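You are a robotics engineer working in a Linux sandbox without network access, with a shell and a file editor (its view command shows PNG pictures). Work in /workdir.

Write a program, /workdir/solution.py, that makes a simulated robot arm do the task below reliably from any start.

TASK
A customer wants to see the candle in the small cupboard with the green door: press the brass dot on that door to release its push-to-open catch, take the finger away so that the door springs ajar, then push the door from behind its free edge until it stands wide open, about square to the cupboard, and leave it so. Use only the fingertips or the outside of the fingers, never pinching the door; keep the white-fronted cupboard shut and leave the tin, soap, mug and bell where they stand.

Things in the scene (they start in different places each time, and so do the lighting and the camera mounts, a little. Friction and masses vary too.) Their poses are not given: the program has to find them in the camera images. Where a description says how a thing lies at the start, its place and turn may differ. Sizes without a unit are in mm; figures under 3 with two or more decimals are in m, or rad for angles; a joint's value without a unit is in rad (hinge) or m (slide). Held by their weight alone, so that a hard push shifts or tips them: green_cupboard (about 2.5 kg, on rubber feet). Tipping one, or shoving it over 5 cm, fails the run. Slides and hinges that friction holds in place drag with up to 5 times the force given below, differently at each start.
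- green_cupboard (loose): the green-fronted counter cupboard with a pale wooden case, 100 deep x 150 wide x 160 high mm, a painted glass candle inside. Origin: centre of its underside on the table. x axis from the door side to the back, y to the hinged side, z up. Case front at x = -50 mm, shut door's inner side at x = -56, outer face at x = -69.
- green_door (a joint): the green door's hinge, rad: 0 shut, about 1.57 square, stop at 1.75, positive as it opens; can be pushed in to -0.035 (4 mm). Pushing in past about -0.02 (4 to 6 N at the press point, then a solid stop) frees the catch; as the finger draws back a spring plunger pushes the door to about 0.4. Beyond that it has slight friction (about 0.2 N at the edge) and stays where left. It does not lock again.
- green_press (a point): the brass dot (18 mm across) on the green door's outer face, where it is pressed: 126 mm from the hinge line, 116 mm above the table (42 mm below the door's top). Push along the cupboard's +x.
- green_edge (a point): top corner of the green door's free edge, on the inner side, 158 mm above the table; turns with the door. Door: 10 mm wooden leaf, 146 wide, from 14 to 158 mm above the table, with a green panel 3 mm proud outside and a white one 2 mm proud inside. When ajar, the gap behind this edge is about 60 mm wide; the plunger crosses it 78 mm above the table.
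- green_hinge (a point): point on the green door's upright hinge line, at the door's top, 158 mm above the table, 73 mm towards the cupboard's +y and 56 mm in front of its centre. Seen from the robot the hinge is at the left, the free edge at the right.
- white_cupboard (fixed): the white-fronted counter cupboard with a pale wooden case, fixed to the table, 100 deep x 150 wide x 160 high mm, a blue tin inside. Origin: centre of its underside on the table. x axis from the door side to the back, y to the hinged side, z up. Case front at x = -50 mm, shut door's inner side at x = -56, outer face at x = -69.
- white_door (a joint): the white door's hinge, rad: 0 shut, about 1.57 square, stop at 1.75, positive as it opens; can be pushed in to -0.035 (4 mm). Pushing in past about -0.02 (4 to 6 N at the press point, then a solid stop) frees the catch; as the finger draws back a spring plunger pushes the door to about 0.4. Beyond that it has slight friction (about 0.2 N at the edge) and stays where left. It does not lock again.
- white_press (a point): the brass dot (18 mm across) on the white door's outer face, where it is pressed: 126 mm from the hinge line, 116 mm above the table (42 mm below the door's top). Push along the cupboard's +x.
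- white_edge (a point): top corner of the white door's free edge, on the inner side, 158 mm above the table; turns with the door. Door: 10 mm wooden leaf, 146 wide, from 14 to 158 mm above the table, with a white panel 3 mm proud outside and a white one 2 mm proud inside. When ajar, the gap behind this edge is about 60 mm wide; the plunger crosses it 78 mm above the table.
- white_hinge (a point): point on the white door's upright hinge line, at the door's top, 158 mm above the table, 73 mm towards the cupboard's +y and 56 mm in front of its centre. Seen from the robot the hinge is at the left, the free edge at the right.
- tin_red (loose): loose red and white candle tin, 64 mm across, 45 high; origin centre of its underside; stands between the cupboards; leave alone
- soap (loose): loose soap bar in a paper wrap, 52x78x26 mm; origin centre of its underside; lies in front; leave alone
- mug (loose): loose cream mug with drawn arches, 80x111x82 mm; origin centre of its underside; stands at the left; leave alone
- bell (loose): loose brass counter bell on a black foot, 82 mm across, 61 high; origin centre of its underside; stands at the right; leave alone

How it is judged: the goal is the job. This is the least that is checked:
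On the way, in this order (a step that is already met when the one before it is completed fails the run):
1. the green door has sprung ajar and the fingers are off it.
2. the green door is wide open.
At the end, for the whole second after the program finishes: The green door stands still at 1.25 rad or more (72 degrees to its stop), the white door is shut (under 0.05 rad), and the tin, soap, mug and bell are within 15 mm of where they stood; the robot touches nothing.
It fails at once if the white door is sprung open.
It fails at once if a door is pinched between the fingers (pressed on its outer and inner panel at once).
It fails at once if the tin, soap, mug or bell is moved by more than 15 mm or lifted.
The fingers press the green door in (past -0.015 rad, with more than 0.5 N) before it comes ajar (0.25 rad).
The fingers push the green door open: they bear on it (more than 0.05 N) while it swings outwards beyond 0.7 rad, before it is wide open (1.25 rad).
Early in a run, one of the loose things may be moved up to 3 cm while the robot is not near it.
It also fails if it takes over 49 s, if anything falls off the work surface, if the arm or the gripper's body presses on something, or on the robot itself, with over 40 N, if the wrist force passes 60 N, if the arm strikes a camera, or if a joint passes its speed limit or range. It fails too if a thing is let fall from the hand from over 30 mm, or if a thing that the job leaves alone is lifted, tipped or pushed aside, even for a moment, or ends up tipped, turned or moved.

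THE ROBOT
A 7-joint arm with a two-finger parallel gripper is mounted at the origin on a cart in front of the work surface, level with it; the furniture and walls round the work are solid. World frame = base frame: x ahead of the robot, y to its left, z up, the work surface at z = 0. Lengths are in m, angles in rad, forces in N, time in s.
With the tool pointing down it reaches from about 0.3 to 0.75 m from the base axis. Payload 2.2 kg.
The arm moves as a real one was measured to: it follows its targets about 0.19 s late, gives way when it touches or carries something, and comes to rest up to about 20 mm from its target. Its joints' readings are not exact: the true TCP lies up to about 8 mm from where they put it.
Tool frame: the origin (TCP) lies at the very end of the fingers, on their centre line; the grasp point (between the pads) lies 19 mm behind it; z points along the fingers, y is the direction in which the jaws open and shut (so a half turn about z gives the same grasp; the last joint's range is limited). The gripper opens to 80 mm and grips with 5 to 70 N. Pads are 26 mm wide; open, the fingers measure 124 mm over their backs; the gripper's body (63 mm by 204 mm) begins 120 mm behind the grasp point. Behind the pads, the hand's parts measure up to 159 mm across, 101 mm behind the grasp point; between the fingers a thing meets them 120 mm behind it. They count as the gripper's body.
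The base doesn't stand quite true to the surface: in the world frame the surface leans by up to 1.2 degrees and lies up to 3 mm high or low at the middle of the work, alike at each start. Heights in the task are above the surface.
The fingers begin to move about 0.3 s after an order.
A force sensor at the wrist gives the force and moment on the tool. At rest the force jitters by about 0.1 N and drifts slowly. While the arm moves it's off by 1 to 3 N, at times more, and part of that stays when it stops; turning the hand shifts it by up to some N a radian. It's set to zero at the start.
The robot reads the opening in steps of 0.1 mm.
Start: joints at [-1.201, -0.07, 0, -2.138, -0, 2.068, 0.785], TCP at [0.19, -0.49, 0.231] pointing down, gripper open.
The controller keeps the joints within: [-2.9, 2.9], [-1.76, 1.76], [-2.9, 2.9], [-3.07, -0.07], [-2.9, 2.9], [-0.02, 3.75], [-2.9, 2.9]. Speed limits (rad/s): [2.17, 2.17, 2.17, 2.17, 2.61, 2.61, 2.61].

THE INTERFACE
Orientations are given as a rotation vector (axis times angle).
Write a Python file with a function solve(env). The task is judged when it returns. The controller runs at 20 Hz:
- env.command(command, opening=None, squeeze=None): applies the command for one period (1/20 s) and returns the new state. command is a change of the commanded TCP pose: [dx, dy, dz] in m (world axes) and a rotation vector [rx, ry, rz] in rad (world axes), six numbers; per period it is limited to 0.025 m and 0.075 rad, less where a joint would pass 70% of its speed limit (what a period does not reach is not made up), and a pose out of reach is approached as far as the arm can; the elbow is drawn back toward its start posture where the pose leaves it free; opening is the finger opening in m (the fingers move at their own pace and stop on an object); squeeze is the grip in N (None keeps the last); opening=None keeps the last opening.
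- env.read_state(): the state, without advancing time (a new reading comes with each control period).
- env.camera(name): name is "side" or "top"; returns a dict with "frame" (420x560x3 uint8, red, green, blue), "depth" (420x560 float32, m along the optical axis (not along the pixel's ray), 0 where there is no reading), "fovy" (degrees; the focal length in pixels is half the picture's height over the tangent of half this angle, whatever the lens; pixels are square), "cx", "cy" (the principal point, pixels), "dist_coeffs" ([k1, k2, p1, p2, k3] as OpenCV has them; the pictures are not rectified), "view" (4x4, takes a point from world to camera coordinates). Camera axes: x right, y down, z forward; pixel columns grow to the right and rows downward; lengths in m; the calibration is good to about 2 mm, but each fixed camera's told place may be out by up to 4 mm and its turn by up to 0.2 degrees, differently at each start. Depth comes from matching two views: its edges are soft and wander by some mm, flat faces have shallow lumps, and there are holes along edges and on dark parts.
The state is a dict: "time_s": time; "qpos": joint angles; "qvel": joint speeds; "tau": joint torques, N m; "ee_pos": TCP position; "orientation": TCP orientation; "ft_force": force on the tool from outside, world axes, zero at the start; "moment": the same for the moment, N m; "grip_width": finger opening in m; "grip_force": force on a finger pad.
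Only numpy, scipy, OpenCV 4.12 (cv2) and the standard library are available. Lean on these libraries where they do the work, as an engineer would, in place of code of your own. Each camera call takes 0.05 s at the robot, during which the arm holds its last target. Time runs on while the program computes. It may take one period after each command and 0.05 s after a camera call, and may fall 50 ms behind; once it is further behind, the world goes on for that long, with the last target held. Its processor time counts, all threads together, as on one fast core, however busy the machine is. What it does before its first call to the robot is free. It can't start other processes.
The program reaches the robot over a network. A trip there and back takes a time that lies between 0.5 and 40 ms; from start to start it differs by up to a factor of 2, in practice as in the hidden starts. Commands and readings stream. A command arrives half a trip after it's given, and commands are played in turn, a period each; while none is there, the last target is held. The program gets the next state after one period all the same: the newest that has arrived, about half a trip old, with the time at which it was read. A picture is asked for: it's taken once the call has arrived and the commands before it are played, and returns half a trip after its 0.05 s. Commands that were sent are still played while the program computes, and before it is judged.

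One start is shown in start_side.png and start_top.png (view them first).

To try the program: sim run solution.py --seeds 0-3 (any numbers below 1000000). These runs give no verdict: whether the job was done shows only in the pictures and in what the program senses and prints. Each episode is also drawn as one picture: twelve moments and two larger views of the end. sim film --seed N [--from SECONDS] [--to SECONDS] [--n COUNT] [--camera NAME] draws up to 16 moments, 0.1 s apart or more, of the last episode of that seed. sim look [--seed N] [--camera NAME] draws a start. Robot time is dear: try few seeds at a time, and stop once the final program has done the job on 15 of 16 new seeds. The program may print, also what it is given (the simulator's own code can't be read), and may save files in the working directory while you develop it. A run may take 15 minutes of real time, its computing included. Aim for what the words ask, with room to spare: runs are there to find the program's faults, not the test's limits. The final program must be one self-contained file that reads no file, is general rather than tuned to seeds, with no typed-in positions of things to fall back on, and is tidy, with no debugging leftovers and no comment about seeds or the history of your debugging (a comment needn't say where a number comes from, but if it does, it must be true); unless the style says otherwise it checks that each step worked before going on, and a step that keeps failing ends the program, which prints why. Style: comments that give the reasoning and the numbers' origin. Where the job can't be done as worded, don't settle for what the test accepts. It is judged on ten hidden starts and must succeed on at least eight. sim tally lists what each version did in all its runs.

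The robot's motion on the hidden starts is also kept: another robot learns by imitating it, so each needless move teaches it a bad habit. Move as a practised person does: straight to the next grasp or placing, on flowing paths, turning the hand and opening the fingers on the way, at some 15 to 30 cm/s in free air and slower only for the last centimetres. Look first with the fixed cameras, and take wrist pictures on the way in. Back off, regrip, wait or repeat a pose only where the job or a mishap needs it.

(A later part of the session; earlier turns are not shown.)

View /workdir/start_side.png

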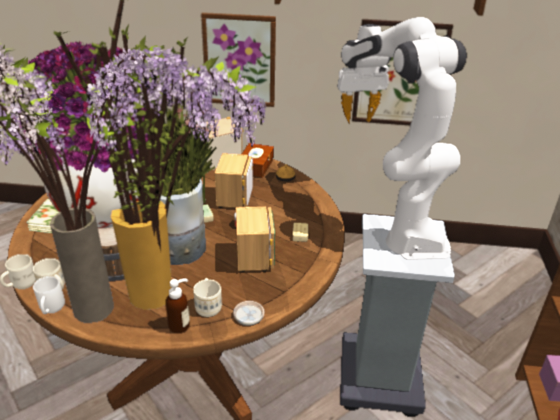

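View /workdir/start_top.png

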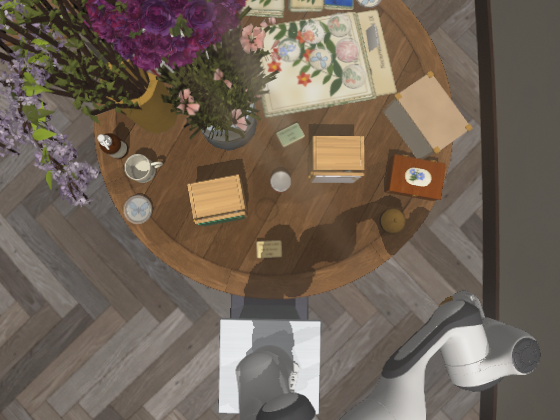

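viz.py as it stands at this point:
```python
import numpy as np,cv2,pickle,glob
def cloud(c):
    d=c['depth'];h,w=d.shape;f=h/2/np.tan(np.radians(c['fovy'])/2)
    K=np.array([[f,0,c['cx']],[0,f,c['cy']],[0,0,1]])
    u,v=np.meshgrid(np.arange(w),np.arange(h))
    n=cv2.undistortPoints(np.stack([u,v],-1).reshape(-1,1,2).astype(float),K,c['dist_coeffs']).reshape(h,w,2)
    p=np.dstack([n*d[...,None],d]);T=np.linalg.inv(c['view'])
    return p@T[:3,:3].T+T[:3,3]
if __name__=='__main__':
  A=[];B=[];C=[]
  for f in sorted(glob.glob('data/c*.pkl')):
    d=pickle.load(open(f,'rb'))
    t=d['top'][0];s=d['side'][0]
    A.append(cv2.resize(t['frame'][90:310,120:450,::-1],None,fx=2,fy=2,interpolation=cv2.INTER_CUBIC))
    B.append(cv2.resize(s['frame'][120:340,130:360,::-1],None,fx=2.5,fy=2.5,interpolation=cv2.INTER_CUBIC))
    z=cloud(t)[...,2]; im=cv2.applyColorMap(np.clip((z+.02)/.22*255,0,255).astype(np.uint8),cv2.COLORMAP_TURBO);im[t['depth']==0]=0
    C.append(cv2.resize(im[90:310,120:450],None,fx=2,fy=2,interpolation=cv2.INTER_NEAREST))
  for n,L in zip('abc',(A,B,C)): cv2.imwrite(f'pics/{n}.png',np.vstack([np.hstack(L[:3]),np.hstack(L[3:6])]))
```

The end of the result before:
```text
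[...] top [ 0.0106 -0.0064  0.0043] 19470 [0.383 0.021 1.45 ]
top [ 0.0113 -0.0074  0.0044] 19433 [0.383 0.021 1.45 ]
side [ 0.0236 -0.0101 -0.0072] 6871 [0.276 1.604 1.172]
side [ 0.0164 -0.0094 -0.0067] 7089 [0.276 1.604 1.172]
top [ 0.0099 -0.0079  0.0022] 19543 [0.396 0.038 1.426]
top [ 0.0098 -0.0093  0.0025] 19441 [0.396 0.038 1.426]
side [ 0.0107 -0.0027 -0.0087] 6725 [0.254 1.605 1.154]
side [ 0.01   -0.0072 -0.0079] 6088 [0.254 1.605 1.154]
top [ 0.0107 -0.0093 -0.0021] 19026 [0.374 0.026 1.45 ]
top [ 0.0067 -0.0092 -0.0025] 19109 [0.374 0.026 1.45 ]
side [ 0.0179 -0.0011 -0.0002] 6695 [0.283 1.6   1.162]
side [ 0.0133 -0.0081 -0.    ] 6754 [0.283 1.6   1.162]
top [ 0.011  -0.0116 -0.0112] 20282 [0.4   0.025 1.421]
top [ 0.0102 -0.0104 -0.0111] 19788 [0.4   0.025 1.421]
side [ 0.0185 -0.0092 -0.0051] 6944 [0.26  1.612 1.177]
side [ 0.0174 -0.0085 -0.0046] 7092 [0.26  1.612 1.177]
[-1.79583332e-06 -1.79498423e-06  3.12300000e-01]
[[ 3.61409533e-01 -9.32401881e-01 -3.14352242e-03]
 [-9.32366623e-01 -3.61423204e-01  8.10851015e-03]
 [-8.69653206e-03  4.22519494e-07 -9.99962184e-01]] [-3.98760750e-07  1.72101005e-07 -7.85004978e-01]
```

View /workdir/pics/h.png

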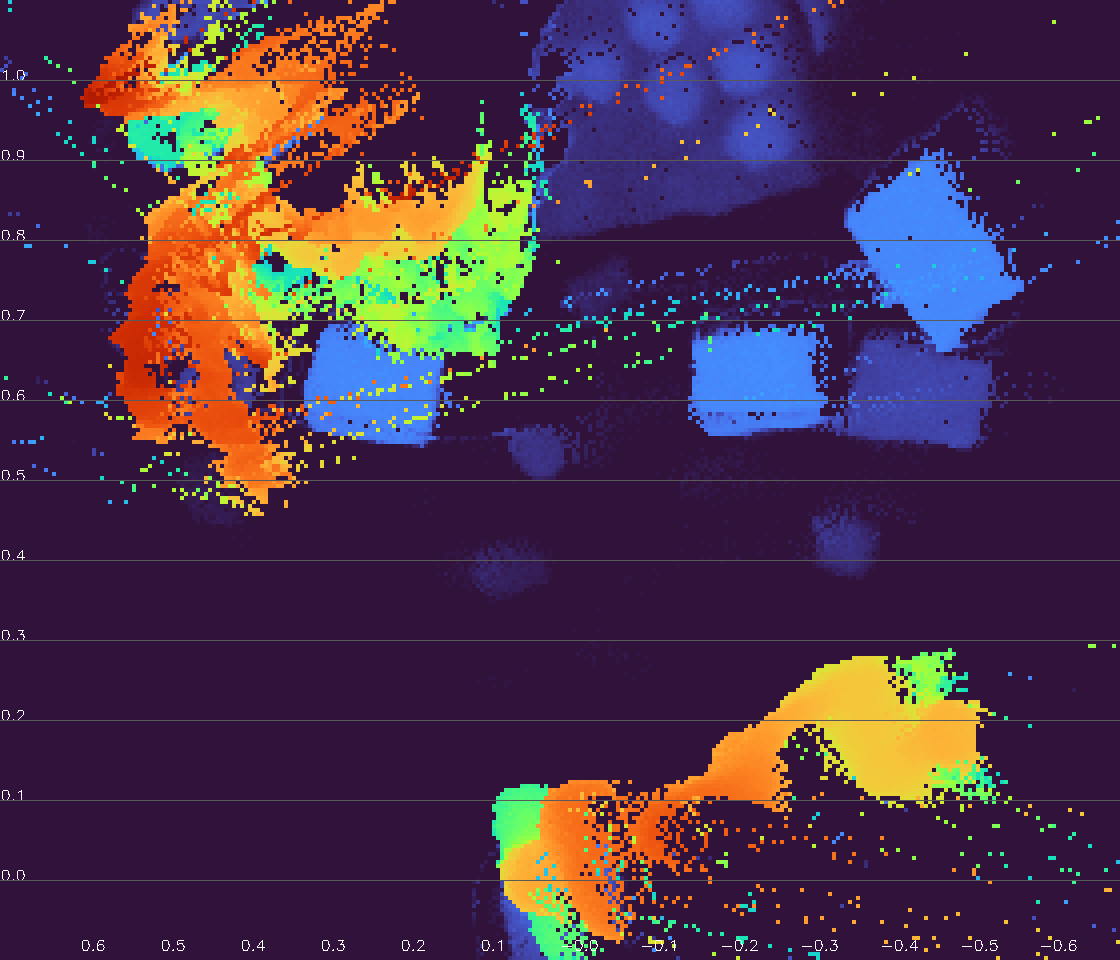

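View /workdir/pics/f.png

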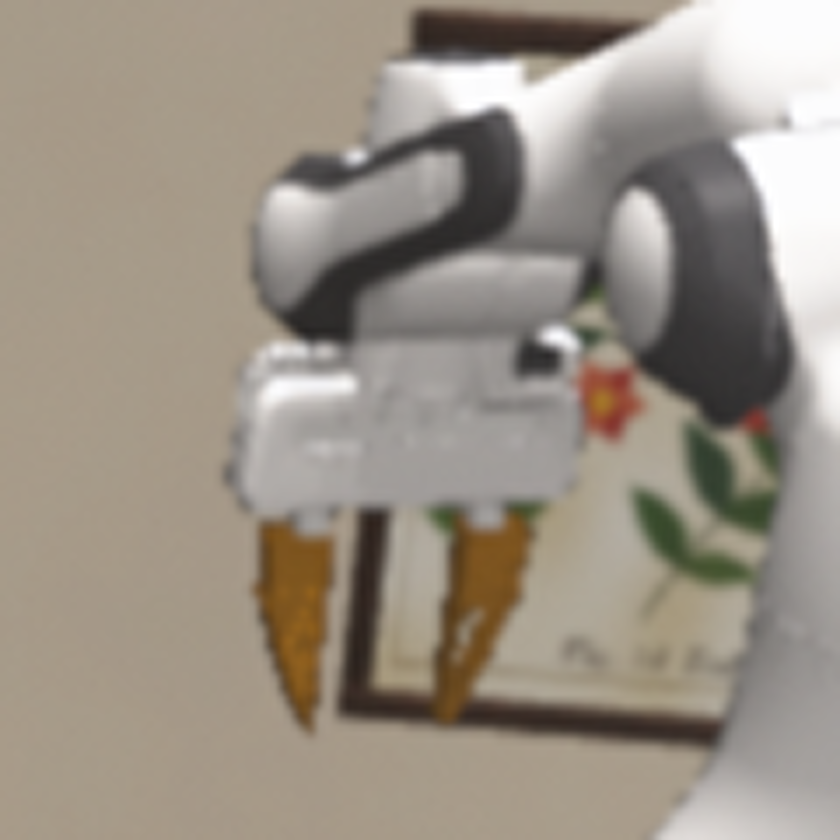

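```bash
cd /workdir; cat > per.py <<'E'
import cv2
import numpy as np
from scipy.ndimage import map_coordinates
from scipy.optimize import minimize

cv2.setNumThreads(1)

# Cupboard geometry from the task, in the cupboard's frame (m).
CASE_TOP = 0.160
CASE_HALF_DEPTH, CASE_HALF_WIDTH = 0.050, 0.075
DOOR_TOP, DOOR_WIDTH = 0.158, 0.146
DOOR_FACE_X = -0.069
HINGE = np.array([-0.056, 0.073, 0.0])
DOT = np.array([DOOR_FACE_X, 0.073 - 0.126, 0.116])


class Picture:
    """One colour and depth picture, with its camera model."""

    def __init__(self, shot):
        self.rgb = shot["frame"].astype(np.float32)
        self.depth = shot["depth"]
        self.view = np.asarray(shot["view"], float)
        self.dist = np.asarray(shot["dist_coeffs"], float)
        focal = self.depth.shape[0] / 2 / np.tan(np.radians(shot["fovy"]) / 2)
        self.K = np.array([[focal, 0, shot["cx"]], [0, focal, shot["cy"]], [0, 0, 1]])
        self.eye = np.linalg.inv(self.view)[:3, 3]

    def to_camera(self, points):
        return points @ self.view[:3, :3].T + self.view[:3, 3]

    def pixels(self, points):
        zero = np.zeros(3)
        flat = self.to_camera(points.reshape(-1, 3))
        return cv2.projectPoints(flat, zero, zero, self.K, self.dist)[0].reshape(points.shape[:-1] + (2,))

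    def sample(self, image, points, order=1):
        uv = self.pixels(points)
        return map_coordinates(image, [uv[..., 1], uv[..., 0]], order=order, mode="nearest")

    def cloud(self, step=1):
        """World points of every step-th pixel that has a depth."""
        v, u = np.nonzero(self.depth[::step, ::step] > 0)
        v, u = v * step, u * step
        rays = cv2.undistortPoints(np.c_[u, v].astype(float)[:, None], self.K, self.dist)[:, 0]
        points = np.c_[rays, np.ones(len(rays))] * self.depth[v, u][:, None]
        return (points - self.view[:3, 3]) @ self.view[:3, :3]
E
cat > t1.py <<'E'
from per import *
import pickle,glob,time
def W(p,pts):
    c,s=np.cos(p[2]),np.sin(p[2]);return pts@np.array([[c,s,0],[-s,c,0],[0,0,1]])+[p[0],p[1],0]
def blobs(pic):
    P=pic.cloud(2);P=P[(abs(P[:,2]-CASE_TOP)<.025)&(P[:,0]>.2)&(P[:,0]<.9)&(abs(P[:,1])<.6)]
    cell=.004
    g=np.zeros((180,305),np.uint8);ij=((P[:,:2]-[.2,-.6])/cell).astype(int);g[ij[:,0],ij[:,1]]=1
    g=cv2.morphologyEx(g,cv2.MORPH_CLOSE,np.ones((3,3),np.uint8));g=cv2.morphologyEx(g,cv2.MORPH_OPEN,np.ones((5,5),np.uint8))
    n,l=cv2.connectedComponents(g);out=[]
    for k in range(1,n):
        q=P[l[ij[:,0],ij[:,1]]==k,:2].astype(np.float32)
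        if len(q)<50: continue
        c,(a,b),ang=cv2.minAreaRect(q);ang=np.radians(ang)
        if a>b:a,b,ang=b,a,ang+np.pi/2
        ang=(ang+np.pi/2)%np.pi-np.pi/2
        print('  blob',np.round([*c,a,b,ang],3),len(q))
        if .085<a<.135 and .125<b<.175: out.append(np.array([c[0]+.007*np.cos(ang),c[1]+.007*np.sin(ang),ang]))
    return out
def edges():
    ys=np.linspace(-.065,.065,20);xs=np.linspace(-.042,.042,14);I=[];O=[]
    for x,s in((.05,1),(-.05,-1)):
        I+= [(x-s*.003,y,.16) for y in ys];O+=[(x+s*.003,y,.16) for y in ys]
    I+= [(-.061,y,.158) for y in ys];O+=[(-.053,y,.158) for y in ys]
    for s in(1,-1):
        I+= [(x,s*.072,.16) for x in xs];O+=[(x,s*.078,.16) for x in xs]
    return np.array([I,O])
E=edges()
ims=[]
for f in sorted(glob.glob('data/c*.pkl')):
    d=pickle.load(open(f,'rb'));t=time.time();pic=Picture(d['top'][0]);B=blobs(pic);print(f,time.time()-t)
    wood=pic.rgb[...,0]+pic.rgb[...,1]-pic.rgb[...,2]
    for b in B:
        def cost(p):
            v=pic.sample(wood,W(p,E));return -np.mean(v[0]-v[1])
        t=time.time()
        r=minimize(cost,b,method='Nelder-Mead',options=dict(initial_simplex=b+np.r_[np.zeros((1,3)),np.diag([.004,.004,.05])],xatol=3e-4,fatol=.5))
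        print(b.round(3),r.x.round(4),round(r.fun),r.nfev,time.time()-t)
        X,Y=np.meshgrid(np.arange(.08,-.11,-.0005),np.arange(.1,-.1,-.0005),indexing='ij')
        uv=pic.pixels(W(r.x,np.dstack([X,Y,0*X+.16]))).astype(np.float32)
        im=cv2.remap(d['top'][0]['frame'][...,::-1],uv[...,0],uv[...,1],cv2.INTER_LINEAR)
        cv2.rectangle(im,(50,60),(350,260),(255,0,0));cv2.rectangle(im,(54,272),(346,292),(0,0,255));ims.append(im)
cv2.imwrite('pics/o.png',np.vstack([np.hstack(ims[i:i+4]) for i in(0,4,8)]))
E
python3 t1.py
```

View /workdir/pics/o.png

```text
  blob [ 0.485  0.233  0.091  0.148 -0.022] 412
  blob [ 0.659 -0.155  0.095  0.148  0.69 ] 404
  blob [ 0.786 -0.463  0.144  0.206 -0.989] 743
data/c0_16133.pkl 0.02179431915283203
[ 0.492  0.233 -0.022] [ 0.5072  0.2338 -0.0009] -40 77 0.01108407974243164
[ 0.664 -0.15   0.69 ] [ 0.6675 -0.1462  0.6717] -43 91 0.0182647705078125
  blob [ 0.534 -0.173  0.097  0.148  0.392] 400
  blob [ 0.558  0.049  0.101  0.145 -0.119] 406
  blob [ 0.79  -0.472  0.144  0.207 -0.976] 736
data/c1_16379.pkl 0.016126155853271484
[ 0.54  -0.17   0.392] [ 0.5371 -0.1761  0.3945] -159 75 0.011929988861083984
[ 0.565  0.048 -0.119] [ 0.5572  0.0477 -0.1401] -118 79 0.009859800338745117
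  blob [ 0.508  0.058  0.111  0.15  -0.536] 418
  blob [ 0.675 -0.194  0.123  0.149 -0.126] 427
  blob [ 0.792 -0.464  0.142  0.201 -0.969] 748
data/c2_16385.pkl 0.00916290283203125
[ 0.514  0.055 -0.536] [ 0.5155  0.0541 -0.5676] -170 72 0.008329391479492188
[ 0.682 -0.195 -0.126] [ 0.6826 -0.1968 -0.1641] -158 65 0.007509469985961914
  blob [0.507 0.259 0.099 0.146 0.21 ] 420
  blob [ 0.637 -0.162  0.098  0.153  0.701] 405
  blob [ 0.789 -0.466  0.145  0.203 -0.981] 757
data/c3_17256.pkl 0.011370182037353516
[0.514 0.261 0.21 ] [0.5077 0.2587 0.2298] -136 107 0.015218973159790039
[ 0.643 -0.158  0.701] [ 0.6373 -0.1583  0.6271] -132 70 0.01051473617553711
  blob [ 0.533  0.259  0.094  0.151 -0.134] 390
  blob [ 0.638 -0.189  0.107  0.146 -0.149] 400
  blob [ 0.788 -0.465  0.147  0.204 -0.932] 728
data/c4_29404.pkl 0.011456727981567383
[ 0.54   0.258 -0.134] [ 0.5313  0.2584 -0.1941] -131 111 0.01605081558227539
[ 0.645 -0.19  -0.149] [ 0.6445 -0.1906 -0.0887] -149 63 0.009605169296264648
  blob [ 0.622  0.23   0.093  0.145 -0.155] 388
  blob [ 0.629 -0.248  0.107  0.151  0.023] 399
  blob [ 0.784 -0.467  0.137  0.207 -0.922] 715
data/c5_29546.pkl 0.012239694595336914
[ 0.629  0.229 -0.155] [ 0.6361  0.2263 -0.205 ] -46 98 0.014244556427001953
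[ 0.636 -0.248  0.023] [ 0.6321 -0.2459  0.0755] -152 72 0.008481025695800781
```

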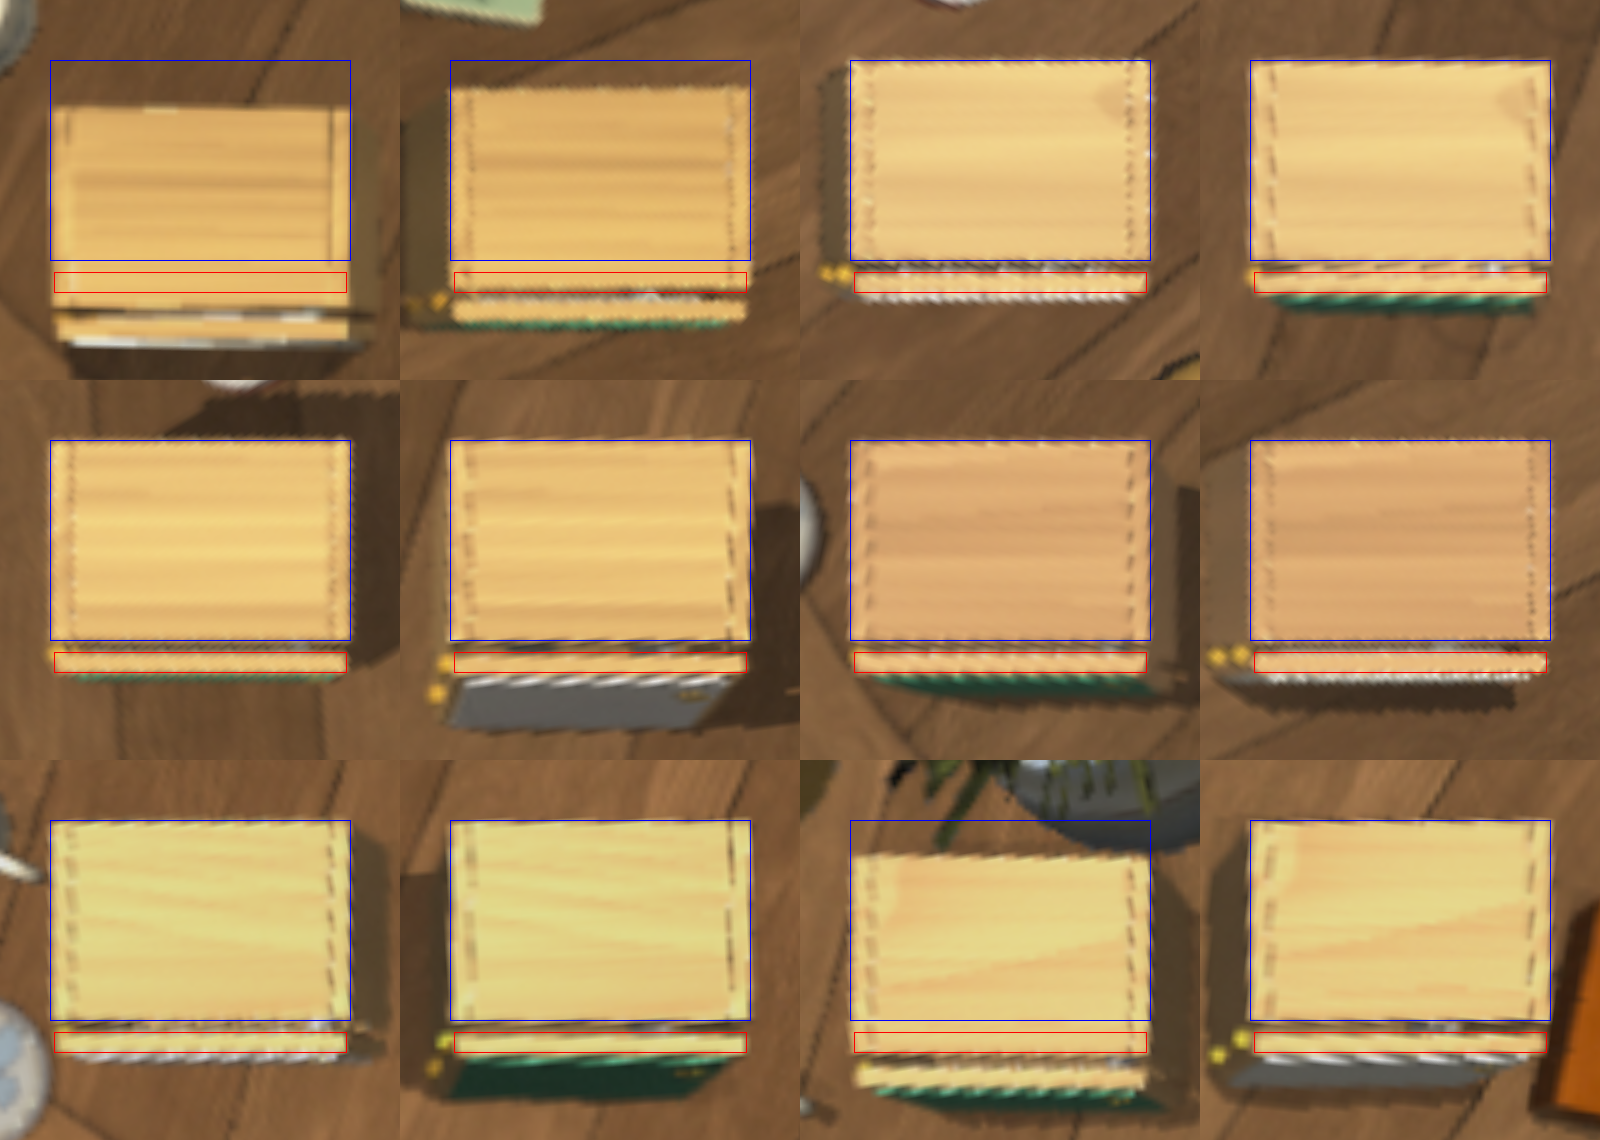

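```bash
cd /workdir; cat > solution.py <<'E'
"""Open the green push-to-open cupboard door with the shut fingers."""
import cv2
import numpy as np
from scipy.interpolate import BSpline
from scipy.ndimage import map_coordinates
from scipy.optimize import minimize
from scipy.spatial.transform import Rotation, Slerp

cv2.setNumThreads(1)

PERIOD = 0.05
LAG = 0.19

CASE_TOP = 0.160
CASE_HALF_DEPTH, CASE_HALF_WIDTH = 0.050, 0.075
DOOR_TOP, DOOR_WIDTH, DOOR_LEAF = 0.158, 0.146, 0.010
DOOR_FACE_X = -0.069
HINGE = np.array([-0.056, 0.073, 0.0])
DOT = np.array([DOOR_FACE_X, HINGE[1] - 0.126, 0.116])

TILT = np.radians(30)
HALF_PAD = 0.013
STANDOFF = 0.020
PRESS_SPEED = 0.020
PRESS_FORCE = 7.0
FREE_SPEED = 0.28
ACCEL = 0.6
CLEAR_Z = DOOR_TOP + 0.028
PUSH_Z = DOOR_TOP - 0.028
PUSH_RADIUS = 0.122


class Failure(Exception):
    pass


class Picture:
    """One colour and depth picture, with its camera model."""

    def __init__(self, shot):
        self.rgb = shot["frame"].astype(np.float32)
        self.depth = shot["depth"]
        self.view = np.asarray(shot["view"], float)
        self.dist = np.asarray(shot["dist_coeffs"], float)
        focal = self.depth.shape[0] / 2 / np.tan(np.radians(shot["fovy"]) / 2)
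        self.K = np.array([[focal, 0, shot["cx"]], [0, focal, shot["cy"]], [0, 0, 1]])
        self.eye = np.linalg.inv(self.view)[:3, 3]
        self.wood = self.rgb[..., 0] + self.rgb[..., 1] - self.rgb[..., 2]

    def to_camera(self, points):
        return points @ self.view[:3, :3].T + self.view[:3, 3]

    def sample(self, image, points, order=1):
        zero = np.zeros(3)
        uv = cv2.projectPoints(self.to_camera(points.reshape(-1, 3)), zero, zero, self.K, self.dist)[0][:, 0]
        return map_coordinates(image, uv.T[::-1], order=order, mode="nearest").reshape(points.shape[:-1])

    def plan_view(self, cupboard, cell, half):
        corner = cupboard.world([-half * cell, -half * cell, CASE_TOP])
        to_ray = np.c_[self.view[:3, :3] @ cupboard.axes[:, :2] * cell, self.to_camera(corner)]
        maps = cv2.initUndistortRectifyMap(self.K, self.dist, np.linalg.inv(to_ray), np.eye(3),
                                           (2 * half + 1, 2 * half + 1), cv2.CV_32FC1)
        return cv2.remap(self.wood, *maps, cv2.INTER_LINEAR)

    def cloud(self, step):
        v, u = np.array(np.nonzero(self.depth[::step, ::step] > 0)) * step
        rays = cv2.undistortPoints(np.c_[u, v].astype(float)[:, None], self.K, self.dist)[:, 0]
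        points = np.c_[rays, np.ones(len(rays))] * self.depth[v, u][:, None]
        return (points - self.view[:3, 3]) @ self.view[:3, :3]


class Cupboard:
    def __init__(self, x, y, yaw):
        self.origin, self.yaw = np.array([x, y, 0.0]), yaw
        c, s = np.cos(yaw), np.sin(yaw)
        self.axes = np.array([[c, -s, 0], [s, c, 0], [0, 0, 1]])

    def world(self, points):
        return np.asarray(points) @ self.axes.T + self.origin

    def local(self, points):
        return (np.asarray(points) - self.origin) @ self.axes

    def hand(self, tilt):
        return Rotation.from_euler("xyz", [np.pi, -tilt, self.yaw])


def on_door(angle, along, out, z):
    angle, along, out, z = np.broadcast_arrays(angle, along, out, z)
    c, s = np.cos(angle), np.sin(angle)
    return HINGE + np.stack([-along * s - out * c, -along * c + out * s, z], axis=-1)


def outline_pairs():
    step = 0.003
    pairs = []
    for y in np.linspace(-0.065, 0.065, 20):
        pairs.append([(CASE_HALF_DEPTH - step, y), (CASE_HALF_DEPTH + step, y)])
        pairs.append([(-CASE_HALF_DEPTH + step, y), (-CASE_HALF_DEPTH - step, y)])
        pairs.append([(HINGE[0] - DOOR_LEAF / 2, y), (-CASE_HALF_DEPTH - step, y)])
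    for x in np.linspace(-0.042, 0.042, 14):
        for side in (-1, 1):
            pairs.append([(x, side * (CASE_HALF_WIDTH - step)), (x, side * (CASE_HALF_WIDTH + step))])
    return np.pad(np.array(pairs), ((0, 0), (0, 0), (0, 1)), constant_values=CASE_TOP)


OUTLINE = outline_pairs()


def fit_cupboard(top, guess):
    cell, half, reach = 0.002, 40, 20
    template = np.zeros((2 * half + 1, 2 * half + 1), np.float32)
    index = np.round(OUTLINE[..., :2] / cell).astype(int) + half
    np.add.at(template, (index[..., 1], index[..., 0]), [1.0, -1.0])
    trials = []
    for yaw in guess.yaw + np.linspace(-0.24, 0.24, 13):
        turned = Cupboard(*guess.origin[:2], yaw)
        match = cv2.matchTemplate(top.plan_view(turned, cell, half + reach), template, cv2.TM_CCORR)
        _, score, _, (i, j) = cv2.minMaxLoc(match)
        trials.append((score, *turned.world([(i - reach) * cell, (j - reach) * cell, 0])[:2], yaw))
    start = np.array(max(trials)[1:])

    def cost(pose):
        values = top.sample(top.wood, Cupboard(*pose).world(OUTLINE))
        return np.mean(values[:, 1] - values[:, 0])

    simplex = start + np.vstack([np.zeros(3), np.diag([cell, cell, 0.02])])
    best = minimize(cost, start, method="Nelder-Mead", options=dict(initial_simplex=simplex, maxfev=40))
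    return Cupboard(*best.x), -best.fun


def find_cupboards(top):
    points = top.cloud(2)
    points = points[(abs(points[:, 2] - CASE_TOP) < 0.025) & (np.hypot(points[:, 0], points[:, 1]) < 0.95)]
    cell = 0.004
    index = ((points[:, :2] - points[:, :2].min(axis=0)) / cell).astype(int) + 3
    grid = np.zeros(index.max(axis=0) + 4, np.uint8)
    grid[tuple(index.T)] = 1
    grid = cv2.morphologyEx(grid, cv2.MORPH_CLOSE, np.ones((3, 3), np.uint8))
    grid = cv2.morphologyEx(grid, cv2.MORPH_OPEN, np.ones((5, 5), np.uint8))
    count, labels = cv2.connectedComponents(grid)
    found = []
    for label in range(1, count):
        patch = points[labels[tuple(index.T)] == label, :2].astype(np.float32)
        if len(patch) < 100:
            continue
        centre, (short, long), yaw = cv2.minAreaRect(patch)
        if short > long:
            short, long, yaw = long, short, yaw + 90
        if 0.075 < short < 0.135 and 0.120 < long < 0.180:
            found.append(fit_cupboard(top, Cupboard(*centre, np.radians((yaw + 90) % 180 - 90))))
    found.sort(key=lambda fit: -fit[1])
    return found[:2]


def greenness(cupboard, pictures):
    along, z = np.meshgrid(np.linspace(0.025, 0.120, 24), np.linspace(0.09, 0.150, 7))
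    points = cupboard.world(on_door(0.0, along, HINGE[0] - DOOR_FACE_X, z))
    scores = []
    for picture in pictures:
        red, green, blue = (picture.sample(picture.rgb[..., k], points, 0) for k in range(3))
        score = (green - red) / (red + green + blue + 30)
        depth = picture.sample(picture.depth, points, 0)
        score[(depth > 0) & (depth < picture.to_camera(points)[..., 2] - 0.10)] = -1
        scores.append(np.percentile(score.max(axis=0), 70))
    return scores


def door_angle(cupboard, picture):
    angles = np.arange(-0.05, 1.80, 0.015)
    along = np.linspace(0.04, 0.14, 16)
    out = DOOR_LEAF / 2 + np.array([0, -0.009, 0.009])
    points = cupboard.world(on_door(angles[:, None, None], along[:, None], out, DOOR_TOP))
    wood = picture.sample(picture.wood, points)
    ridge = np.clip(wood[..., 0] - wood[..., 1:].max(axis=-1), 0, 100).mean(axis=1)
    return angles[np.argmax(ridge)], ridge.max()


def curve(*controls):
    degree = min(3, len(controls) - 1)
    knots = np.r_[np.zeros(degree), np.linspace(0, 1, len(controls) - degree + 1), np.ones(degree)]
    return BSpline(knots, np.array(controls), degree)(np.linspace(0, 1, 120))


def arc_length(path):
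    return np.r_[0, np.cumsum(np.linalg.norm(np.diff(path, axis=0), axis=1))]


def timed(path, speed, first=0.0, last=0.0):
    s = arc_length(path)
    v = np.minimum(speed, np.sqrt(np.minimum(first ** 2 + 2 * ACCEL * s, last ** 2 + 2 * ACCEL * (s[-1] - s))))
    t = np.r_[0, np.cumsum(2 * np.diff(s) / (v[1:] + v[:-1]))]
    ticks = np.linspace(0, t[-1], int(np.ceil(t[-1] / PERIOD)) + 1)[1:]
    return np.column_stack([np.interp(ticks, t, column) for column in path.T]), np.interp(ticks, t, s) / s[-1]


def ease(x):
    x = np.clip(x, 0, 1)
    return x * x * (3 - 2 * x)


class Arm:
    def __init__(self, env):
        self.env = env
        self.state = env.read_state()
        self.goal = self.position
        self.target = self.position
        self.turn = Rotation.from_rotvec(self.state["orientation"])
        self.bias = np.zeros(3)
        self.history = [(self.state["time_s"], *self.goal)]

    @property
    def position(self):
        return np.array(self.state["ee_pos"])

    @property
    def force(self):
        return np.array(self.state["ft_force"])

    def step(self, goal, turn=None, gain=0.1):
        turn = self.turn if turn is None else turn
        past = np.array(self.history[-20:])
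        due = np.array([np.interp(self.state["time_s"] - LAG, past[:, 0], past[:, k]) for k in (1, 2, 3)])
        self.bias = np.clip(self.bias + gain * (due - self.position), -0.03, 0.03)
        move = goal + self.bias - self.target
        move *= min(1, 0.024 / max(np.linalg.norm(move), 1e-9))
        self.state = self.env.command(np.r_[move, (turn * self.turn.inv()).as_rotvec()], opening=0.0, squeeze=20)
        self.goal, self.target, self.turn = np.array(goal), self.target + move, turn
        self.history.append((self.state["time_s"], *goal))

    def look(self, name):
        picture = Picture(self.env.camera(name))
        self.state = self.env.read_state()
        self.history.append((self.state["time_s"], *self.goal))
        return picture

    def follow(self, path, speed, turn=None, first=0.0, last=0.0, gain=0.1):
        turning = Slerp([0, 1], Rotation.concatenate([self.turn, self.turn if turn is None else turn]))
        for point, share in zip(*timed(path, speed, first, last)):
            self.step(point, turning(ease(share)), gain)


def press_point(cupboard, gap):
    return cupboard.world(DOT - [gap + HALF_PAD * np.cos(TILT), 0, HALF_PAD * np.sin(TILT)])


def solve(env):
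    top, side = Picture(env.camera("top")), Picture(env.camera("side"))
    found = find_cupboards(top)
    g = [greenness(c, (top, side)) for c, _ in found]
    print([(c.origin.round(4), round(c.yaw, 3), round(s)) for c, s in found], np.round(g, 3))
    green = found[int(np.argmax(np.max(g, axis=1)))][0]
    arm = Arm(env)
    start = arm.goal
    end = press_point(green, STANDOFF)
    over = press_point(green, 0.09); over[2] = start[2]
    mid = (start + over) / 2
    mid[:2] *= (np.hypot(*start[:2]) + np.hypot(*over[:2])) / 2 / np.hypot(*mid[:2])
    path = curve(start, mid, over, press_point(green, 0.06), end)
    points, shares = timed(path, FREE_SPEED, last=PRESS_SPEED)
    turning = Slerp([0, 1], Rotation.concatenate([arm.turn, green.hand(TILT)]))
    looked = False
    for point, share in zip(points, shares):
        arm.step(point, turning(ease(share / 0.92)))
        if not looked and np.linalg.norm(point - end) < 0.07:
            looked = True
            c, s = fit_cupboard(arm.look("top"), green)
            print("relook", c.origin.round(4), round(c.yaw, 3), round(s))
            if np.linalg.norm(c.origin - green.origin) > 0.004:
                return
    inward = green.axes[:, 0]
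    forces = []
    for k in range(70):
        arm.step(arm.goal + inward * PRESS_SPEED * PERIOD, gain=0.1 if k < 10 else 0)
        forces.append(-arm.force @ inward)
        if k > 10 and forces[-1] - np.median(forces[5:10]) > PRESS_FORCE:
            break
    here = green.local(arm.goal)
    print("press", green.local(arm.position) - green.local(press_point(green, 0)), arm.state["time_s"])
    here = green.local(arm.position)
    back = np.array([here[0] - 0.075, here[1], CLEAR_Z])
    arm.follow(curve(arm.goal, green.world(here - [0.075, 0, 0]), green.world(back)), 0.2, gain=0)
    for k in range(4):
        arm.step(arm.goal)
    top, side = arm.look("top"), arm.look("side")
    angle, score = door_angle(green, top)
    print("ajar", angle, score, door_angle(green, side))
    if angle < 0.3:
        return
    gap = on_door(angle, PUSH_RADIUS, -0.026, PUSH_Z)
    above = np.r_[gap[:2], CLEAR_Z]
    arm.follow(green.world(curve(back, above)), 0.15, green.hand(0))
    arm.follow(green.world(curve(above, gap)), 0.1)
    angles = np.linspace(angle, 1.57, 60)
    arm.follow(green.world(on_door(angles, PUSH_RADIUS, np.linspace(-0.026, -0.014, 60), PUSH_Z)), 0.12)
    arm.follow(green.world(curve(green.local(arm.goal), on_door(1.57, PUSH_RADIUS, -0.035, PUSH_Z + 0.02), on_door(1.57, PUSH_RADIUS, -0.04, 0.22))), 0.2)
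    for k in range(5):
        arm.step(arm.goal)
    top, side = arm.look("top"), arm.look("side")
    print("open", door_angle(green, top), door_angle(green, side))
E
cat > mkdev.py <<'E'
s=open('solution.py').read()
s+='''

_solve=solve
def solve(env):
    import pickle,time,sys
    log=[];pics=[]
    class W:
        def read_state(s): return env.read_state()
        def camera(s,n):
            c=env.camera(n);pics.append((env.read_state(),n,c));return c
        def command(s,c,**k):
            st=env.command(c,**k);f=sys._getframe(1);a=f.f_locals.get('self')
            log.append((np.array(c),st,np.array(f.f_locals.get('goal')),a.bias.copy(),f.f_back.f_code.co_name+'/'+f.f_back.f_back.f_code.co_name));return st
    try: _solve(W())
    finally:
        n='/workdir/data/r%d.pkl'%(time.time()*1000%1e9);print(n)
        pickle.dump((log,pics),open(n,'wb'))
'''
open('dev.py','w').write(s)
E
cat > t2.py <<'E'
from solution import *
import pickle,glob,time
for f in sorted(glob.glob('data/c*.pkl')):
    d=pickle.load(open(f,'rb'));t=time.time();top,side=Picture(d['top'][0]),Picture(d['side'][0]);F=find_cupboards(top);print(f,time.time()-t)
    for c,s in F:
        t=time.time();fit_cupboard(top,c);t=time.time()-t
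        print(c.origin.round(4),round(c.yaw,3),round(s),np.round(greenness(c,(top,side)),3),np.round(door_angle(c,top),2),round(t,3))
E
python3 t2.py
```

```text
data/c0_16133.pkl 0.0949864387512207
[0.4843 0.2341 0.    ] -0.015 147 [ 0.    -0.007] [1.e-02 1.e+02] 0.03
[ 0.6565 -0.1549  0.    ] 0.671 144 [ 0.178 -0.019] [-1.e-02  1.e+02] 0.03
data/c1_16379.pkl 0.0888833999633789
[ 0.5372 -0.1762  0.    ] 0.394 159 [-0.006 -0.016] [1.e-02 1.e+02] 0.027
[0.5572 0.0477 0.    ] -0.14 118 [0.175 0.194] [1.00e-02 7.07e+01] 0.017
data/c2_16385.pkl 0.06308484077453613
[0.5154 0.0541 0.    ] -0.568 170 [0.115 0.221] [-1.e-02  1.e+02] 0.021
[ 0.6825 -0.1967  0.    ] -0.165 159 [-0.006 -0.008] [1.e-02 1.e+02] 0.017
data/c3_17256.pkl 0.05630898475646973
[0.5077 0.2586 0.    ] 0.229 136 [ 0.181 -0.037] [-1.e-02  1.e+02] 0.016
[ 0.6374 -0.1583  0.    ] 0.627 132 [ 0.    -0.064] [-1.e-02  1.e+02] 0.03
data/c4_29404.pkl 0.0627756118774414
[ 0.6443 -0.1905  0.    ] -0.088 149 [0.184 0.214] [-1.e-02  1.e+02] 0.026
[0.5313 0.2584 0.    ] -0.195 131 [ 0.003 -0.008] [1.000e-02 9.808e+01] 0.025
data/c5_29546.pkl 0.06711626052856445
[ 0.632  -0.2459  0.    ] 0.078 153 [ 0.003 -0.006] [1.e-02 1.e+02] 0.028
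[0.6195 0.2294 0.    ] -0.208 151 [0.178 0.108] [1.e-02 1.e+02] 0.026
```

```bash
cd /workdir; python3 mkdev.py; sim run dev.py --seeds 4; ls pics
cat > show.py <<'E'
import pickle,sys,glob,os,numpy as np
from solution import *
f=sys.argv[1] if len(sys.argv)>1 and sys.argv[1]!='-' else max(glob.glob('data/r*.pkl'),key=os.path.getmtime)
log,pics=pickle.load(open(f,'rb'))
top,side=Picture(pics[0][2]),Picture(pics[1][2]);F=find_cupboards(top)
g=max((c for c,_ in F),key=lambda c:np.max(greenness(c,(top,side))))
np.set_printoptions(suppress=True,linewidth=200,formatter={'float':lambda x:'%7.1f'%x})
t0,t1=(float(x) for x in sys.argv[2:4]) if len(sys.argv)>3 else (0,99)
for c,st,goal,b,n in log:
    if t0<=st['time_s']<=t1: print('%.2f'%st['time_s'],g.local(goal)*1e3,g.local(st['ee_pos'])*1e3,b@g.axes*1e3,st['ft_force']@g.axes,n[:14])
E
python3 show.py
```

```text
seed 4: ran (4.55 s, 0.06 s of it while the program computed)
  peaks (forces smoothed over 0.04 s; joint_speed as a share of its limit): {'wrist_N': 2.38, 'joint_speed': 0.56}
  printed:
    [(array([ 0.632 , -0.2459,  0.    ]), np.float64(0.078), 153), (array([0.6195, 0.2294, 0.    ]), np.float64(-0.208), 151)] [[ 0.003 -0.005]
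     [ 0.178  0.108]]
    relook [0.6372 0.2206 0.    ] -0.213 152
    /workdir/data/r214845263.pkl
seed 4 drawn, picture: /workdir/pics/film_7_4.png
1 run
a.png
b.png
c.png
f.png
film_7_4.png
h.png
o.png
0.23 [ -270.7  -787.7   226.9] [ -272.7  -791.0   226.9] [    0.0     0.0     0.0] [    0.1    -0.1     0.1] solve/solve
0.28 [ -268.7  -784.4   226.9] [ -272.7  -791.0   226.9] [    0.0     0.0    -0.0] [    0.1    -0.1    -0.1] solve/solve
0.33 [ -266.7  -781.2   226.9] [ -272.7  -790.9   226.9] [    0.0     0.0    -0.0] [   -0.3    -0.2    -0.0] solve/solve
0.38 [ -264.7  -777.9   226.9] [ -272.3  -790.6   226.8] [   -0.0    -0.0    -0.0] [   -0.6    -0.3    -0.1] solve/solve
0.42 [ -262.6  -774.7   226.9] [ -271.5  -789.7   226.4] [    0.0     0.0     0.0] [   -0.4    -0.0     0.1] solve/solve
0.47 [ -258.4  -767.6   226.9] [ -270.1  -788.2   225.9] [    0.1     0.3     0.1] [   -0.3     0.4    -0.2] solve/solve
0.53 [ -253.6  -759.6   226.9] [ -268.0  -786.0   225.2] [    0.3     0.7     0.1] [    0.2    -0.3    -0.3] solve/solve
0.57 [ -248.0  -750.0   226.9] [ -265.4  -783.1   224.4] [    0.5     1.3     0.3] [   -1.0    -0.5    -0.1] solve/solve
0.62 [ -241.9  -739.4   226.9] [ -262.1  -778.9   223.6] [    0.6     1.9     0.6] [   -0.1    -1.2     0.1] solve/solve
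0.68 [ -235.2  -727.7   226.9] [ -257.9  -773.2   222.9] [    0.6     2.4     0.9] [   -0.1    -1.2     0.8] solve/solve
0.72 [ -228.6  -715.5   226.9] [ -252.7  -765.7   222.4] [    0.7     3.2     1.3] [   -1.0    -1.5    -0.9] solve/solve
0.78 [ -222.0  -703.3   226.8] [ -246.6  -756.3   222.2] [    0.7     3.9     1.7] [   -0.6    -0.4     0.3] solve/solve
0.82 [ -215.5  -691.0   226.8] [ -239.6  -745.2   222.4] [    0.7     4.8     2.2] [    1.1    -1.4     1.2] solve/solve
0.88 [ -209.2  -678.6   226.8] [ -231.9  -732.9   223.0] [    0.6     5.6     2.6] [    1.0     0.6    -0.6] solve/solve
0.93 [ -203.1  -666.1   226.8] [ -223.9  -719.8   223.8] [    0.4     6.4     3.0] [    1.1     0.9    -1.1] solve/solve
0.97 [ -197.1  -653.5   226.8] [ -216.0  -706.1   224.8] [    0.1     7.0     3.3] [    1.2    -1.4    -1.0] solve/solve
1.02 [ -191.2  -640.9   226.7] [ -208.5  -692.2   225.8] [   -0.4     7.6     3.5] [    0.4    -0.2     0.2] solve/solve
1.07 [ -185.5  -628.2   226.7] [ -201.5  -678.2   226.7] [   -1.0     7.9     3.6] [    1.7     1.3     1.4] solve/solve
1.12 [ -180.0  -615.4   226.7] [ -195.1  -664.2   227.5] [   -1.6     8.1     3.7] [    1.7     0.8    -0.1] solve/solve
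1.18 [ -174.7  -602.6   226.6] [ -189.2  -650.4   228.2] [   -2.3     8.2     3.6] [    0.3     1.0     0.2] solve/solve
1.23 [ -169.5  -589.7   226.6] [ -183.9  -636.8   228.6] [   -3.0     8.2     3.4] [    1.2    -0.2    -0.2] solve/solve
1.27 [ -164.5  -576.7   226.5] [ -178.9  -623.3   228.9] [   -3.6     8.0     3.3] [    0.9     0.2    -0.0] solve/solve
1.32 [ -159.7  -563.6   226.4] [ -174.3  -610.1   228.9] [   -4.2     7.8     3.0] [    1.4     0.0    -0.3] solve/solve
1.38 [ -155.1  -550.5   226.3] [ -169.9  -596.9   228.8] [   -4.6     7.5     2.8] [    2.2     0.5    -1.0] solve/solve
1.43 [ -150.8  -537.3   226.2] [ -165.7  -583.8   228.6] [   -5.0     7.2     2.6] [    2.5    -0.5    -0.5] solve/solve
1.48 [ -146.6  -524.0   226.1] [ -161.6  -570.8   228.3] [   -5.3     6.8     2.4] [    1.2    -0.3    -2.9] solve/solve
1.52 [ -142.6  -510.7   225.9] [ -157.6  -557.8   227.8] [   -5.5     6.5     2.2] [    1.0    -1.0    -1.5] solve/solve
1.57 [ -138.9  -497.3   225.8] [ -153.8  -544.7   227.4] [   -5.6     6.2     2.1] [    1.1    -1.3     0.1] solve/solve
1.62 [ -135.4  -483.8   225.6] [ -150.1  -531.6   226.9] [   -5.6     5.9     1.9] [    0.9    -1.6     0.0] solve/solve
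1.68 [ -132.2  -470.3   225.4] [ -146.5  -518.4   226.4] [   -5.6     5.6     1.9] [    0.5    -0.1     0.7] solve/solve
1.73 [ -129.2  -456.7   225.1] [ -143.0  -505.2   226.0] [   -5.6     5.3     1.8] [    1.7    -1.7    -1.0] solve/solve
1.77 [ -126.5  -443.0   224.8] [ -139.7  -491.9   225.5] [   -5.4     5.0     1.8] [    1.9    -1.1    -0.3] solve/solve
1.82 [ -124.1  -429.3   224.5] [ -136.5  -478.5   225.1] [   -5.3     4.7     1.8] [    1.9    -0.5    -0.4] solve/solve
1.88 [ -121.9  -415.6   224.2] [ -133.5  -465.2   224.7] [   -5.1     4.5     1.9] [    2.3     0.0    -0.9] solve/solve
1.93 [ -120.0  -401.8   223.8] [ -130.8  -451.7   224.3] [   -4.9     4.2     2.0] [    2.9    -0.9     0.7] solve/solve
1.98 [ -118.4  -388.0   223.3] [ -128.2  -438.2   223.9] [   -4.7     4.0     2.0] [    1.8    -0.5     0.6] solve/solve
2.02 [ -117.1  -374.2   222.8] [ -125.9  -424.7   223.5] [   -4.5     3.8     2.1] [    0.8    -0.7     0.6] solve/solve
2.08 [ -116.0  -360.3   222.3] [ -123.9  -411.1   223.1] [   -4.3     3.6     2.2] [    2.4     0.1     1.1] solve/solve
2.12 [ -115.4  -346.4   221.7] [ -122.1  -397.5   222.7] [   -4.0     3.4     2.3] [    0.3    -0.1     0.9] solve/solve
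2.17 [ -115.0  -332.5   221.0] [ -120.6  -383.9   222.2] [   -3.8     3.3     2.4] [    1.3    -0.9     1.3] solve/solve
2.23 [ -114.9  -318.7   220.2] [ -119.3  -370.2   221.7] [   -3.5     3.1     2.5] [    1.3    -1.0     0.7] solve/solve
2.27 [ -115.1  -304.8   219.3] [ -118.4  -356.6   221.2] [   -3.3     3.0     2.6] [    0.9    -0.6    -0.4] solve/solve
2.33 [ -115.7  -290.9   218.3] [ -117.7  -342.9   220.6] [   -3.1     2.9     2.7] [    0.7    -0.3     0.4] solve/solve
2.38 [ -116.5  -277.1   217.2] [ -117.4  -329.1   219.9] [   -2.8     2.9     2.8] [    2.9    -0.9    -0.8] solve/solve
2.42 [ -117.7  -263.2   216.0] [ -117.4  -315.4   219.2] [   -2.6     2.8     2.9] [    2.1    -1.4    -0.2] solve/solve
2.48 [ -119.1  -249.5   214.6] [ -117.6  -301.6   218.4] [   -2.3     2.7     3.0] [    2.4    -1.4     0.6] solve/solve
2.52 [ -120.9  -235.8   213.1] [ -118.2  -287.9   217.4] [   -2.1     2.7     3.1] [    1.5    -1.1     0.5] solve/solve
2.58 [ -122.9  -222.1   211.3] [ -119.1  -274.2   216.4] [   -1.8     2.7     3.1] [    2.2    -0.9    -0.2] solve/solve
2.62 [ -125.1  -208.5   209.3] [ -120.3  -260.4   215.2] [   -1.6     2.7     3.2] [    1.9    -0.9     1.2] solve/solve
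2.67 [ -127.5  -195.0   207.0] [ -121.8  -246.7   213.9] [   -1.4     2.7     3.3] [    2.7    -0.4     1.1] solve/solve
2.73 [ -130.1  -181.6   204.4] [ -123.7  -233.1   212.6] [   -1.1     2.7     3.3] [    1.8    -0.1     0.1] solve/solve
2.77 [ -132.8  -168.3   201.5] [ -126.0  -219.8   211.2] [   -0.9     2.7     3.3] [    1.2    -1.1     1.0] solve/solve
2.83 [ -135.4  -155.1   198.0] [ -128.5  -206.6   209.9] [   -0.6     2.7     3.3] [    2.2    -0.5     0.8] solve/solve
2.88 [ -137.9  -142.0   193.9] [ -131.3  -193.6   208.5] [   -0.3     2.8     3.2] [    1.5    -0.4    -0.5] solve/solve
2.92 [ -140.1  -129.1   189.1] [ -134.3  -180.7   206.7] [    0.0     2.9     3.0] [    2.1     0.8     1.9] solve/solve
2.98 [ -142.0  -116.5   183.5] [ -137.3  -168.0   204.4] [    0.4     3.1     2.7] [    1.7     1.5     0.0] solve/solve
3.02 [ -143.4  -104.3   177.0] [ -140.3  -156.0   201.2] [    0.8     3.3     2.3] [    1.6    -0.4     0.2] solve/solve
3.08 [ -144.2   -92.6   169.5] [ -143.5  -144.3   197.1] [    1.2     3.7     1.9] [    2.1    -0.7     0.2] solve/solve
3.12 [ -144.0   -81.8   160.8] [ -147.0  -132.4   192.0] [    1.7     4.2     1.5] [    1.6     0.7     1.4] solve/solve
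3.17 [ -142.6   -72.1   150.9] [ -150.0  -120.8   186.1] [    2.4     4.8     1.1] [    2.1    -0.5     1.9] solve/solve
```

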